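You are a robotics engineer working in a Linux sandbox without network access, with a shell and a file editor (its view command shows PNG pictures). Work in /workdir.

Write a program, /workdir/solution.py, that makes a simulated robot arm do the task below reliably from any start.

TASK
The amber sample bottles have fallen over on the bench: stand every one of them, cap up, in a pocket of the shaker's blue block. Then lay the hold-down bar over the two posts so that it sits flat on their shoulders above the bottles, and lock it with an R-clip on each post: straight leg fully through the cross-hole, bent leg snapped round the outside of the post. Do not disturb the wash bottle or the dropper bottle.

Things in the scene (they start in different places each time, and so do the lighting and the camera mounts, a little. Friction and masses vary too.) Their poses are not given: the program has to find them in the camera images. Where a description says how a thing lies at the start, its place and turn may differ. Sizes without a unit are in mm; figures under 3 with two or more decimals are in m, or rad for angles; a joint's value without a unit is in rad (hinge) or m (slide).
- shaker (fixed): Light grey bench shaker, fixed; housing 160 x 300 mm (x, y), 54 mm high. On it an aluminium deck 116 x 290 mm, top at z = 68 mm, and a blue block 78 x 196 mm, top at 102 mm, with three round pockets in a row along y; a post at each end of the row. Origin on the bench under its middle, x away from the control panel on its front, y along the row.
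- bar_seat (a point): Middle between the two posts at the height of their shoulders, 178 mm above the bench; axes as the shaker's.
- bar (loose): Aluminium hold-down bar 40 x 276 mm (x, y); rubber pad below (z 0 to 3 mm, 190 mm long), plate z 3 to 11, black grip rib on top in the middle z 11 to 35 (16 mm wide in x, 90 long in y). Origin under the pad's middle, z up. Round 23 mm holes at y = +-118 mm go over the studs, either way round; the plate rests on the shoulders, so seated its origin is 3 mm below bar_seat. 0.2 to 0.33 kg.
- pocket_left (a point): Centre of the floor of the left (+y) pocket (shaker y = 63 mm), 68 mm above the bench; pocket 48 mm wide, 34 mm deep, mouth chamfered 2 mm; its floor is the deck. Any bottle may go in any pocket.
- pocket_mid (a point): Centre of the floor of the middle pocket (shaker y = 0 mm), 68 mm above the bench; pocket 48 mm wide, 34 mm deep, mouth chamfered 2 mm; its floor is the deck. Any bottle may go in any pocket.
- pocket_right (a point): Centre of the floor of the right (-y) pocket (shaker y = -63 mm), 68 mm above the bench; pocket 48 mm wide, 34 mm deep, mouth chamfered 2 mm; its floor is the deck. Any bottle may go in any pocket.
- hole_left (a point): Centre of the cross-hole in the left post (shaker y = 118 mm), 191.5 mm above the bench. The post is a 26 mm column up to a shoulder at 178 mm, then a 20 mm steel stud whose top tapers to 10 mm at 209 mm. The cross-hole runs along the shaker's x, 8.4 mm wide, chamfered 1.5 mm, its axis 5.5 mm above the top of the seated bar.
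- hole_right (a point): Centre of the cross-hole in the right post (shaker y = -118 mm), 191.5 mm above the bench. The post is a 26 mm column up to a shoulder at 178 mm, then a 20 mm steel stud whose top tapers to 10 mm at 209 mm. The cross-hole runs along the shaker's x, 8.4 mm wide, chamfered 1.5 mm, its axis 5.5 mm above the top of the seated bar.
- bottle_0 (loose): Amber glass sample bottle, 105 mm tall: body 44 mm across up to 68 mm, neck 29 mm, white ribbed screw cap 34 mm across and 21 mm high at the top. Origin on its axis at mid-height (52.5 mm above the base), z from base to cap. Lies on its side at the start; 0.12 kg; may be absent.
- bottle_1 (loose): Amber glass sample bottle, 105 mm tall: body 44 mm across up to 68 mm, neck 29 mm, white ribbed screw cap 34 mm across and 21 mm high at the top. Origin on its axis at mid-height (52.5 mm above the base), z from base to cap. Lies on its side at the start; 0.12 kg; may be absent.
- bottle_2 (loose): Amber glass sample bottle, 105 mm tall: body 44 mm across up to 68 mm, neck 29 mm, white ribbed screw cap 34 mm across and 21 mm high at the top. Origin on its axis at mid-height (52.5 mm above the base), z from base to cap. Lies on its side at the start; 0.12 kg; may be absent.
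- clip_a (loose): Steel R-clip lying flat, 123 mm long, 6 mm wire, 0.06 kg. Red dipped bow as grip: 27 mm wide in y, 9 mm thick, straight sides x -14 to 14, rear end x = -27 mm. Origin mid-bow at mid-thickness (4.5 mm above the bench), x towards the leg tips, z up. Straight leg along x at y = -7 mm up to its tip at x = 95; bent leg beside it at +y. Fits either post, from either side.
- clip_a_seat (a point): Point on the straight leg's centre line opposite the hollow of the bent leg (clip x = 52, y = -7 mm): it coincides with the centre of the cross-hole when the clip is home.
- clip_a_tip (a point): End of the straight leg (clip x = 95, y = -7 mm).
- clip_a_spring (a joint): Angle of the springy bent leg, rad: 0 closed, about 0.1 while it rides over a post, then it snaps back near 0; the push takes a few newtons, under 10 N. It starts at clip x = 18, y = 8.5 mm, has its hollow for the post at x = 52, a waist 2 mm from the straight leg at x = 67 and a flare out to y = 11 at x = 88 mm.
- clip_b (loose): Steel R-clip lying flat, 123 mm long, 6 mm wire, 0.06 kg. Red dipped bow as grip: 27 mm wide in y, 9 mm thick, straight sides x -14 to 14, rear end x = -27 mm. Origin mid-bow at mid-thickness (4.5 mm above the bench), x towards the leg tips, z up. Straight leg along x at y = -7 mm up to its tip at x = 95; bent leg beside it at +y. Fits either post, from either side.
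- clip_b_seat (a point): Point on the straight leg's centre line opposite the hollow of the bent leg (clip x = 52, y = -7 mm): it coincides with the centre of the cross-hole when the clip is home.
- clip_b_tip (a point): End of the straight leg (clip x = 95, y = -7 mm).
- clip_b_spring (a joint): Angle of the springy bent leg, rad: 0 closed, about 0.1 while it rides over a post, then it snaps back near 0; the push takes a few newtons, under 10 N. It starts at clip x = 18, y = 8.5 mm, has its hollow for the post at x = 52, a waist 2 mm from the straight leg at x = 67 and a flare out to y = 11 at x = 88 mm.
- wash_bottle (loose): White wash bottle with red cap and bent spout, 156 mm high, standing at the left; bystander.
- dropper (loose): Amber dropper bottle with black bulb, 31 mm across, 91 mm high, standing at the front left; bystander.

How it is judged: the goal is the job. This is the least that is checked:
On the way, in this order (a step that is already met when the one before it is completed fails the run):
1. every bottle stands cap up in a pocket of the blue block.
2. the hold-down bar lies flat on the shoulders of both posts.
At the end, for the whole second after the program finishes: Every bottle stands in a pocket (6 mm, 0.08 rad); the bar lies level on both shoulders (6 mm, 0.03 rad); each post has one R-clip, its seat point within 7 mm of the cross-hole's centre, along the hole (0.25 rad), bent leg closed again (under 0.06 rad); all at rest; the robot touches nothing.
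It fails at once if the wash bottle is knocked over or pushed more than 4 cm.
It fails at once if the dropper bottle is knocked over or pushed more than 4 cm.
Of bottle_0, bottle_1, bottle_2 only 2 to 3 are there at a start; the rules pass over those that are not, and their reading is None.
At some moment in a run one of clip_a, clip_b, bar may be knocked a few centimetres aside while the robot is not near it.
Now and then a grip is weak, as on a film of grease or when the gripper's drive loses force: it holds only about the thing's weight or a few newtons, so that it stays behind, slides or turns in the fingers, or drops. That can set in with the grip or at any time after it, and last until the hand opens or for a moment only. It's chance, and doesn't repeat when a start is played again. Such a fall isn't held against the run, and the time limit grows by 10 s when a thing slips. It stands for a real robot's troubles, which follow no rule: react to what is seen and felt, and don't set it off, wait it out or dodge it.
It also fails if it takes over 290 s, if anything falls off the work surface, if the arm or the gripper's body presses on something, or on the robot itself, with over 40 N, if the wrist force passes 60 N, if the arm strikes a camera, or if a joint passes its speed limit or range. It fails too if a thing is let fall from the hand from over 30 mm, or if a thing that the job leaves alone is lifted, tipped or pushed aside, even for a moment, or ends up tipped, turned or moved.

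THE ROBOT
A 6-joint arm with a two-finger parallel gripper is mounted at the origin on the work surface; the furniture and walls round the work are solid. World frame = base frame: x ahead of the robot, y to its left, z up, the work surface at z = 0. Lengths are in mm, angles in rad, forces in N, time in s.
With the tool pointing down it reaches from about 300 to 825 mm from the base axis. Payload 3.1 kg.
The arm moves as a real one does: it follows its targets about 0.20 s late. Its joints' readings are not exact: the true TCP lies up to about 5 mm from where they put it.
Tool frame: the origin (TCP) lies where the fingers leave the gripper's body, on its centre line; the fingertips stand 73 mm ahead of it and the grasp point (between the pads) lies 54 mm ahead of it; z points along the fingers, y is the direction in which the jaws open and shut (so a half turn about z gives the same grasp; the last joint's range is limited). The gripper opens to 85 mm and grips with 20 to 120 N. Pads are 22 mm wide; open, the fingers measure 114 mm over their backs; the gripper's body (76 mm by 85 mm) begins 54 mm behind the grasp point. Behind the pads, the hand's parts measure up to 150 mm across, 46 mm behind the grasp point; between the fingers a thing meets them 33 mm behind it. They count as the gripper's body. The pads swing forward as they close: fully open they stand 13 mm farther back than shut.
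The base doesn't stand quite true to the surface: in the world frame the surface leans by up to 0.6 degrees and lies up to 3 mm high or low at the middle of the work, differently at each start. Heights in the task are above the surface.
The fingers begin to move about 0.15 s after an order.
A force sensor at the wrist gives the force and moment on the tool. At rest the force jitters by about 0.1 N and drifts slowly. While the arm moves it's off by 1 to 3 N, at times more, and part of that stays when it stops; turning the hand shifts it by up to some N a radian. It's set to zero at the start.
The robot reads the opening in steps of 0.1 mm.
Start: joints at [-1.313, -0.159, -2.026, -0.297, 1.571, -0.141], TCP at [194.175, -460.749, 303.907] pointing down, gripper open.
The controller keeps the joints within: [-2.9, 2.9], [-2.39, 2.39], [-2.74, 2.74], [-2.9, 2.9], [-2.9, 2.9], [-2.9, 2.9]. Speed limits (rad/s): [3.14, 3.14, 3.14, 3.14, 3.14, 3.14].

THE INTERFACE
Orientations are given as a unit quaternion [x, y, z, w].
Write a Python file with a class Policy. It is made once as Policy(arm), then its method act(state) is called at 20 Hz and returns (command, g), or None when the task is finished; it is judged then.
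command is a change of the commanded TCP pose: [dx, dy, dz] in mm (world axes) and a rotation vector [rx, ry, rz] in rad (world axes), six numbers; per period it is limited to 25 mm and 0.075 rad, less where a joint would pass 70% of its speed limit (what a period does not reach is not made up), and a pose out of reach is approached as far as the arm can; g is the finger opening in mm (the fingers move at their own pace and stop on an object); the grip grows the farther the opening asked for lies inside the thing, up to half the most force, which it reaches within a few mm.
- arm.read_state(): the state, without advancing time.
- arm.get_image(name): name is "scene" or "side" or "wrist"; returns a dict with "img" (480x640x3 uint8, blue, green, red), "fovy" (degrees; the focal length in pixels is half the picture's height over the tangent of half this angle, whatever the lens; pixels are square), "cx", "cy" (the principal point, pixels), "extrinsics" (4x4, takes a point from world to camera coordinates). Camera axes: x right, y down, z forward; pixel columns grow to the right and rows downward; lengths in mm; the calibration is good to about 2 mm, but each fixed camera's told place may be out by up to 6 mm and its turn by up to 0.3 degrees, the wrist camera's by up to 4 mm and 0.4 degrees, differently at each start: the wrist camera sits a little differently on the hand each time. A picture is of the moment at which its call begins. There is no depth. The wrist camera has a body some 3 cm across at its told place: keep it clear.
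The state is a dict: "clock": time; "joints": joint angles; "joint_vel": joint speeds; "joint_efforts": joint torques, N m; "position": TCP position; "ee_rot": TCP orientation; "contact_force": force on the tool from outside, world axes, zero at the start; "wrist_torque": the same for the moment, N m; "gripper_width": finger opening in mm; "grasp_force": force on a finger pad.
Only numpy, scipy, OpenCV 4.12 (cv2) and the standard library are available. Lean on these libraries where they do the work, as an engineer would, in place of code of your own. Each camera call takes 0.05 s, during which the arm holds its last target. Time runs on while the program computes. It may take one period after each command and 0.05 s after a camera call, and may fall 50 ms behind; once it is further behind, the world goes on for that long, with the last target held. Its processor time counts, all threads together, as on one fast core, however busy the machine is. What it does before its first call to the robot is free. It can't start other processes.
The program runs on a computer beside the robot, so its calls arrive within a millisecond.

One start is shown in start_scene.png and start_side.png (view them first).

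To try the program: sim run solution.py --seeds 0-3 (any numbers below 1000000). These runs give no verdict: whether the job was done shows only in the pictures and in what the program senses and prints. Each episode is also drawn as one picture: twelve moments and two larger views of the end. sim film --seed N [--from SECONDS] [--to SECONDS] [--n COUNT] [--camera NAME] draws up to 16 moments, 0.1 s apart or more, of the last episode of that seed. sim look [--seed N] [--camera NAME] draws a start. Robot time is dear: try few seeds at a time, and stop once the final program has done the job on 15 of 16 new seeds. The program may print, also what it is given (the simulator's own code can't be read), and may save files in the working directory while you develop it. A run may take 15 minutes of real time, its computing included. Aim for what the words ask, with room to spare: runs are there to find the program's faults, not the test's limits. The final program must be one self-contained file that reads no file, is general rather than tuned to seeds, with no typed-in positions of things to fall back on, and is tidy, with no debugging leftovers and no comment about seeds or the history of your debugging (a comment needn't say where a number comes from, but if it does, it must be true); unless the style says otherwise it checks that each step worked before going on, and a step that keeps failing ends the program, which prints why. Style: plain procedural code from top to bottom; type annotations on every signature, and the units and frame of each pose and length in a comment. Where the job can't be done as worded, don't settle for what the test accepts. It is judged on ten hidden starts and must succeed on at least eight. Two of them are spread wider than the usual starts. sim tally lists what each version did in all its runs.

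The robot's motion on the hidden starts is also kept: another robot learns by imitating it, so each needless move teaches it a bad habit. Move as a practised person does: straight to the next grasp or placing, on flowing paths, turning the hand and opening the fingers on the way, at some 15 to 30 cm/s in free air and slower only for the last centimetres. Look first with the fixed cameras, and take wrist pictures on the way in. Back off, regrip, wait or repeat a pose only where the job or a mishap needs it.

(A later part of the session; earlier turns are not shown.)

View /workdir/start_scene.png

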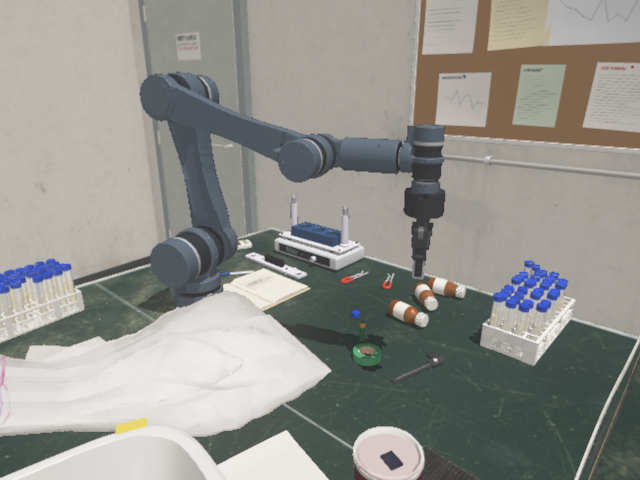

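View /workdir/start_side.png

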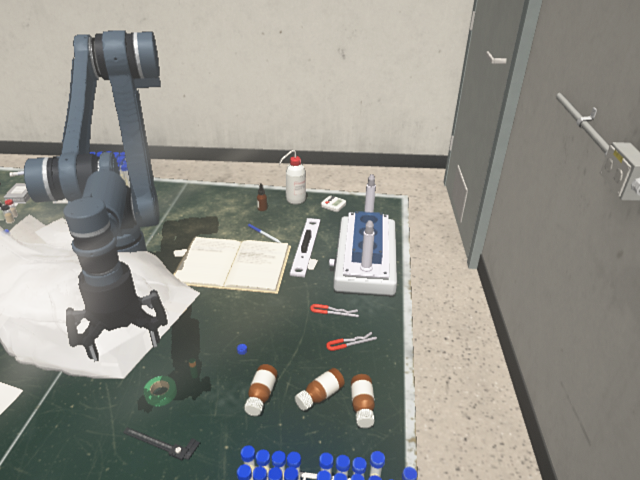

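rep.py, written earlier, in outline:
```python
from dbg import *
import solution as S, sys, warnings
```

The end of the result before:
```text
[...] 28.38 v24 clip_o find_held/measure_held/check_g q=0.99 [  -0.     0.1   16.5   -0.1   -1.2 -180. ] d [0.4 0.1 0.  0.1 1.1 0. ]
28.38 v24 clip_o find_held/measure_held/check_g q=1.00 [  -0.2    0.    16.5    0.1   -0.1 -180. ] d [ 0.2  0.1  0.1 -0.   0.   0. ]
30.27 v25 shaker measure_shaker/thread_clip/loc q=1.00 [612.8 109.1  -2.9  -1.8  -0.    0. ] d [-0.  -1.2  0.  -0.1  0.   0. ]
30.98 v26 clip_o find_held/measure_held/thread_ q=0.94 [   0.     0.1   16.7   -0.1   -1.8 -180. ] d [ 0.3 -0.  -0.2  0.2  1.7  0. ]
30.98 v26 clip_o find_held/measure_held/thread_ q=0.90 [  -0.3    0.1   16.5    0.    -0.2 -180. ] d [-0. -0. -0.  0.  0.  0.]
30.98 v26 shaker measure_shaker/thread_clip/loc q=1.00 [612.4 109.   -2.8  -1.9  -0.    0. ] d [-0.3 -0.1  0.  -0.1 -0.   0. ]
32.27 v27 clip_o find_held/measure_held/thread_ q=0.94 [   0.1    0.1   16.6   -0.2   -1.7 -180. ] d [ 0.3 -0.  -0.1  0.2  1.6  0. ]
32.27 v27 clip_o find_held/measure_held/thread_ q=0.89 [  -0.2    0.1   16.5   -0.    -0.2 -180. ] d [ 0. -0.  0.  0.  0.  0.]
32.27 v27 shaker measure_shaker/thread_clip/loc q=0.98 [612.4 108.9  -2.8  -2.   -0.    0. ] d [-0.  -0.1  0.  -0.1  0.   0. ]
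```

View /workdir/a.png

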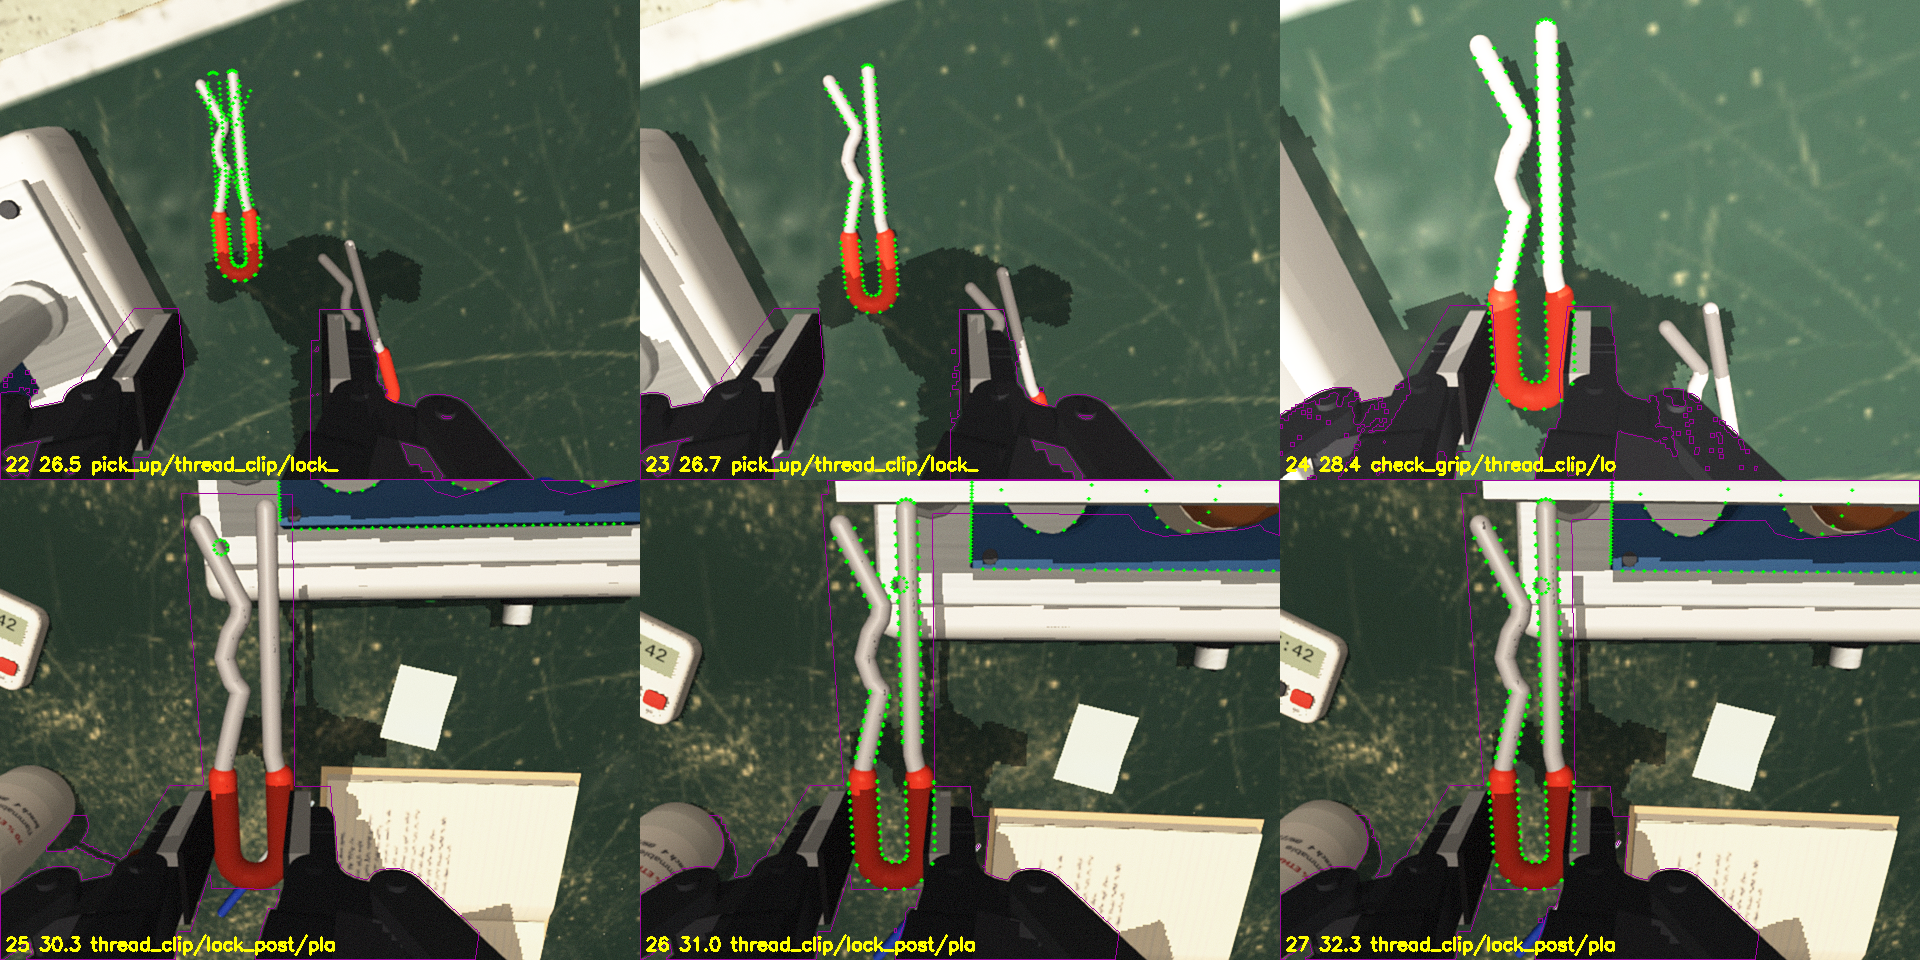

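```bash
cd /workdir && cat > t20.py <<'E'
import sys,time,glob,itertools; sys.argv=['x','87091']
import rep
from rep import *
for f in sorted(glob.glob('d/r*.pkl')):
    L=pickle.load(open(f,'rb'))
    for key,g in itertools.groupby(L['st'],key=lambda s:len(s[3])>1 and s[3][-1].startswith('feel_way') and s[3][-2].split(':')[0] in('thread_clip','lock_post')):
        if key:
            g=list(g);t=g[0][0]['clock'];F=np.array([s[0]['contact_force'] for s in g]);F-=F[:2].mean(0);x=np.array([s[0]['position'][0] for s in g]);x-=x[0]
            fs=[y for y in L['fits'] if y[1]=='clip_outline' and 'find_held' in y[2] and abs(L['views'][y[0]][0]-t)<.2]
            p=show(np.linalg.inv(L['views'][fs[0][0]][6])@fs[0][4])[4] if fs else None
            seg=lambda a,b:F[(x>=a)&(x<b)][np.abs(F[(x>=a)&(x<b)]).argmax(0),range(3)].round(1) if ((x>=a)&(x<b)).any() else ''
            print(f[3:8],round(t,1),'pitch',p,'edge',seg(0,7),'mouth',seg(7,20),'in',seg(20,70))
E
python3 t20.py; python3 rep.py 87091 f 11 12 | cut -c1-150;  python3 rep.py 87091 s 10.5 12 | cut -c1-130
```

```text
09742 53.6 pitch -0.16 edge [-0.5 -0.2  0.8] mouth [-0.9 -0.3  1.1] in [-2.6  3.2  2.8]
09742 61.9 pitch None edge [-0.5 -0.4  0.6] mouth [-0.9 -0.3  1.5] in [-2.4  2.   2.6]
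0fe62 31.0 pitch -1.8 edge [-7.   0.4  1.2] mouth  in 
0fe62 32.3 pitch -1.69 edge [-0.5 -0.2  0.5] mouth [-0.5 -0.5 -0.3] in [-2.7  2.5  3. ]
0fe62 39.8 pitch -1.71 edge [-0.4 -0.4 -0.4] mouth [-0.6 -0.6  1.1] in [-2.7 -0.7  2.1]
1c637 31.5 pitch None edge [-0.6 -0.3  0.4] mouth [-0.6 -0.3  1. ] in [-2.7  3.7  2.5]
1c637 39.4 pitch None edge [-0.4 -0.3  1.1] mouth [-1.6 -0.4  1.9] in [-2.4  2.3  2.6]
3124c 39.9 pitch -0.68 edge [-0.4 -0.2 -0.5] mouth [-0.5  0.4 -0.5] in [-2.2  4.1 -0.6]
3124c 47.8 pitch -0.44 edge [-0.3  0.2  0.1] mouth [-0.3  0.4  1.2] in [-2.4  2.   1.4]
36ac0 53.2 pitch -1.56 edge [-0.4  0.2  0.5] mouth [-0.6  0.4  0.9] in [-1.9  3.3  1.6]
36ac0 60.9 pitch -2.28 edge [-0.5  0.4  0.2] mouth [-0.4  0.5  0.8] in [-2.7 -0.6  1.3]
3d173 32.4 pitch -0.9 edge [0.3 0.3 0.4] mouth [-0.2 -0.3  0.3] in [-2.5  2.   0.4]
3d173 39.9 pitch -0.87 edge [-0.3  0.3  0.3] mouth  in 
3d173 51.3 pitch -1.04 edge [-0.3 -0.1 -0.3] mouth [-0.5 -0.3  0.2] in [-2.  -0.5  0.3]
62973 36.0 pitch -0.86 edge [-0.3  0.4  0.5] mouth [-0.7 -0.2  0.6] in [-2.8  2.9  2.3]
62973 44.1 pitch -1.28 edge [-0.7  0.1  0.5] mouth [-0.6  0.3  0.4] in [-2.9 -1.6  0.7]
788fa 39.9 pitch -2.37 edge [-0.3  0.3 -0.3] mouth [ 0.3  0.4 -0.5] in [-2.9  3.1 -0.6]
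788fa 47.3 pitch -1.95 edge [-0.5  0.3  0.3] mouth [-0.8  0.5  1.4] in [-2.3  3.2  2.6]
ca5e9 58.9 pitch -2.17 edge [-0.2  0.3  0.2] mouth [-0.6  0.5  1.6] in [-1.9  3.6  1.6]
ca5e9 66.6 pitch -2.34 edge [-0.6  0.2  0.6] mouth [-1.5  0.5  1.9] in [-2.7  2.9  3.4]
f8180 44.7 pitch -1.44 edge [-0.5 -0.4 -0.5] mouth [-1.1 -0.2  0.6] in [-2.4  3.1  1.1]
11.77 v8 bottle sight_loose/pick_up/stand_bott q=0.27 [ 601.7 -232.5   15.9   83.4   90.  -176.7] d [-1.   2.1  4.1 -0.  -0.1  1.4]
11.77 v8 bottle sight_loose/pick_up/stand_bott q=0.23 [ 592.6 -225.9   14.1   93.    89.9 -176.9] d [0.8 4.6 0.9 0.  0.  4.6]
11.77 v8 bottle sight_loose/pick_up/stand_bott q=0.08 [ 560.2 -234.3   14.9  121.5   89.9  179. ] d [-0.   0.3  0.   0.  -0.  -1. ]
11.87 v9 bottle sight_loose/pick_up/stand_bott q=0.49 [ 601.4 -234.2   18.    83.6   89.8 -176.4] d [-3.1  3.   6.2 -0.   0.   2.5]
11.87 v9 bottle sight_loose/pick_up/stand_bott q=0.52 [ 601.2 -234.8   18.3   87.2   89.8 -172.8] d [-3.4  5.7  7.4 -0.   0.   4.5]
11.87 v9 bottle sight_loose/pick_up/stand_bott q=0.10 [ 569.5 -229.    15.1  112.5   89.9 -179.4] d [-0.2  1.1 -0.6 -0.  -0.   0.6]
10.52 [ 585.9 -315.8   51.7] [ -0.4  -7.7 -15.2] F [ 0.6 -1.6  0.8] w32.0 g60 put_back:1089 feel_way:743
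10.57 [ 585.9 -317.5   48.4] [ -0.6  -7.1 -14.7] F [ 0.9 -0.8  0.1] w32.0 g60 put_back:1089 feel_way:743
10.62 [ 585.7 -319.1   45.1] [ -0.6  -6.6 -14. ] F [ 0.6 -1.2 -0.5] w32.0 g60 put_back:1089 feel_way:743
10.67 [ 585.6 -320.6   41.8] [ -0.7  -6.1 -13.2] F [ 0.8 -0.7 -0.4] w32.0 g60 put_back:1089 feel_way:743
10.72 [ 585.4 -322.    38.8] [ -0.7  -5.6 -12.3] F [ 1.  -1.1 -0.1] w32.0 g60 put_back:1089 feel_way:743
10.77 [ 585.3 -323.3   35.9] [ -0.7  -5.  -11.2] F [ 1.  -1.3 -0. ] w32.0 g60 put_back:1089 feel_way:743
10.82 [ 585.1 -324.5   33.2] [ -0.6  -4.4 -10. ] F [ 1.1 -1.4  0.1] w32.0 g60 put_back:1089 feel_way:743
10.87 [ 584.9 -325.6   30.8] [-0.5 -3.9 -8.8] F [ 0.9 -1.2 -0.3] w32.0 g60 put_back:1089 feel_way:743
10.92 [ 584.8 -326.6   28.5] [-0.5 -3.3 -7.4] F [ 1.  -1.1 -0.3] w32.0 g60 put_back:1089 feel_way:743
10.97 [ 584.7 -327.4   26.6] [-0.4 -2.6 -5.9] F [ 0.4 -0.9 -0.4] w32.0 g60 put_back:1089 feel_way:743
11.02 [ 584.6 -328.1   24.9] [-0.3 -1.9 -4.4] F [ 0.8 -0.8 -0.3] w32.0 g60 put_back:1089 feel_way:743
11.07 [ 584.5 -328.7   23.6] [-0.2 -1.3 -3. ] F [ 0.7 -0.9 -0.2] w32.0 g60 put_back:1089 feel_way:743
11.12 [ 584.4 -329.2   22.5] [-0.1 -0.9 -1.9] F [ 0.6 -1.1 -0.2] w32.0 g60 put_back:1089 feel_way:743
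11.17 [ 584.4 -329.5   21.8] [-0.1 -0.6 -1.3] F [ 0.2 -0.9  1.2] w32.0 g60 recover:1494 let_go:762
11.22 [ 584.6 -329.8   21.7] [-0.3 -0.3 -1.2] F [ 0.4 -0.6  2. ] w32.0 g60 recover:1494 let_go:762
11.27 [ 584.8 -330.    21.7] [-0.5 -0.1 -1.2] F [ 0.5 -1.   2.3] w32.0 g60 recover:1494 let_go:762
11.32 [ 584.9 -330.    21.7] [-0.6 -0.  -1.1] F [ 0.3 -1.   2.8] w32.0 g60 recover:1494 let_go:762
11.37 [ 584.8 -330.    21.3] [-0.5 -0.1  1. ] F [ 0.8 -1.4  1.1] w37.8 g0 glide:680 run_until:674
11.42 [ 584.7 -330.    21. ] [-0.4 -0.1  6. ] F [ 0.9 -1.3  1. ] w43.5 g0 glide:680 run_until:674
11.47 [ 584.6 -330.1   21.1] [-0.3  0.  12.9] F [ 0.9 -1.2  1.1] w43.9 g0 glide:680 run_until:674
11.52 [ 584.5 -330.2   21.1] [-0.3  0.1 21.3] F [ 0.8 -1.2  1.2] w43.9 g0 glide:680 run_until:674
11.57 [ 584.4 -330.1   21.1] [-0.1  0.1 30.4] F [ 1.4 -1.7  1. ] w43.9 g0 glide:680 run_until:674
11.62 [ 583.4 -329.2   22.3] [ 0.9 -0.8 38.2] F [ 0.7 -1.  -0.5] w43.9 g0 glide:680 run_until:674
11.67 [ 583.  -328.8   26.7] [ 1.3 -1.3 41.9] F [ 0.1 -1.2 -0.2] w43.9 g0 glide:680 run_until:674
11.72 [ 583.4 -329.2   34.3] [ 0.9 -0.9 40.9] F [ 0.6 -1.9  0.3] w43.9 g0 glide:680 run_until:674
11.77 [ 584.1 -329.9   43.5] [ 0.2 -0.1 34.4] F [ 0.8 -1.7  1.4] w43.9 g0 pick_up:1049 catch_up:722
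11.87 [ 585.1 -330.9   60.1] [-0.8  0.8 17.8] F [ 0.9 -1.4  1.7] w43.9 g0 recover:1494 let_go:762
11.97 [ 584.9 -330.7   69.9] [-0.6  0.6  7.9] F [ 0.3 -1.4  1.8] w43.9 g0 recover:1494 let_go:762
```

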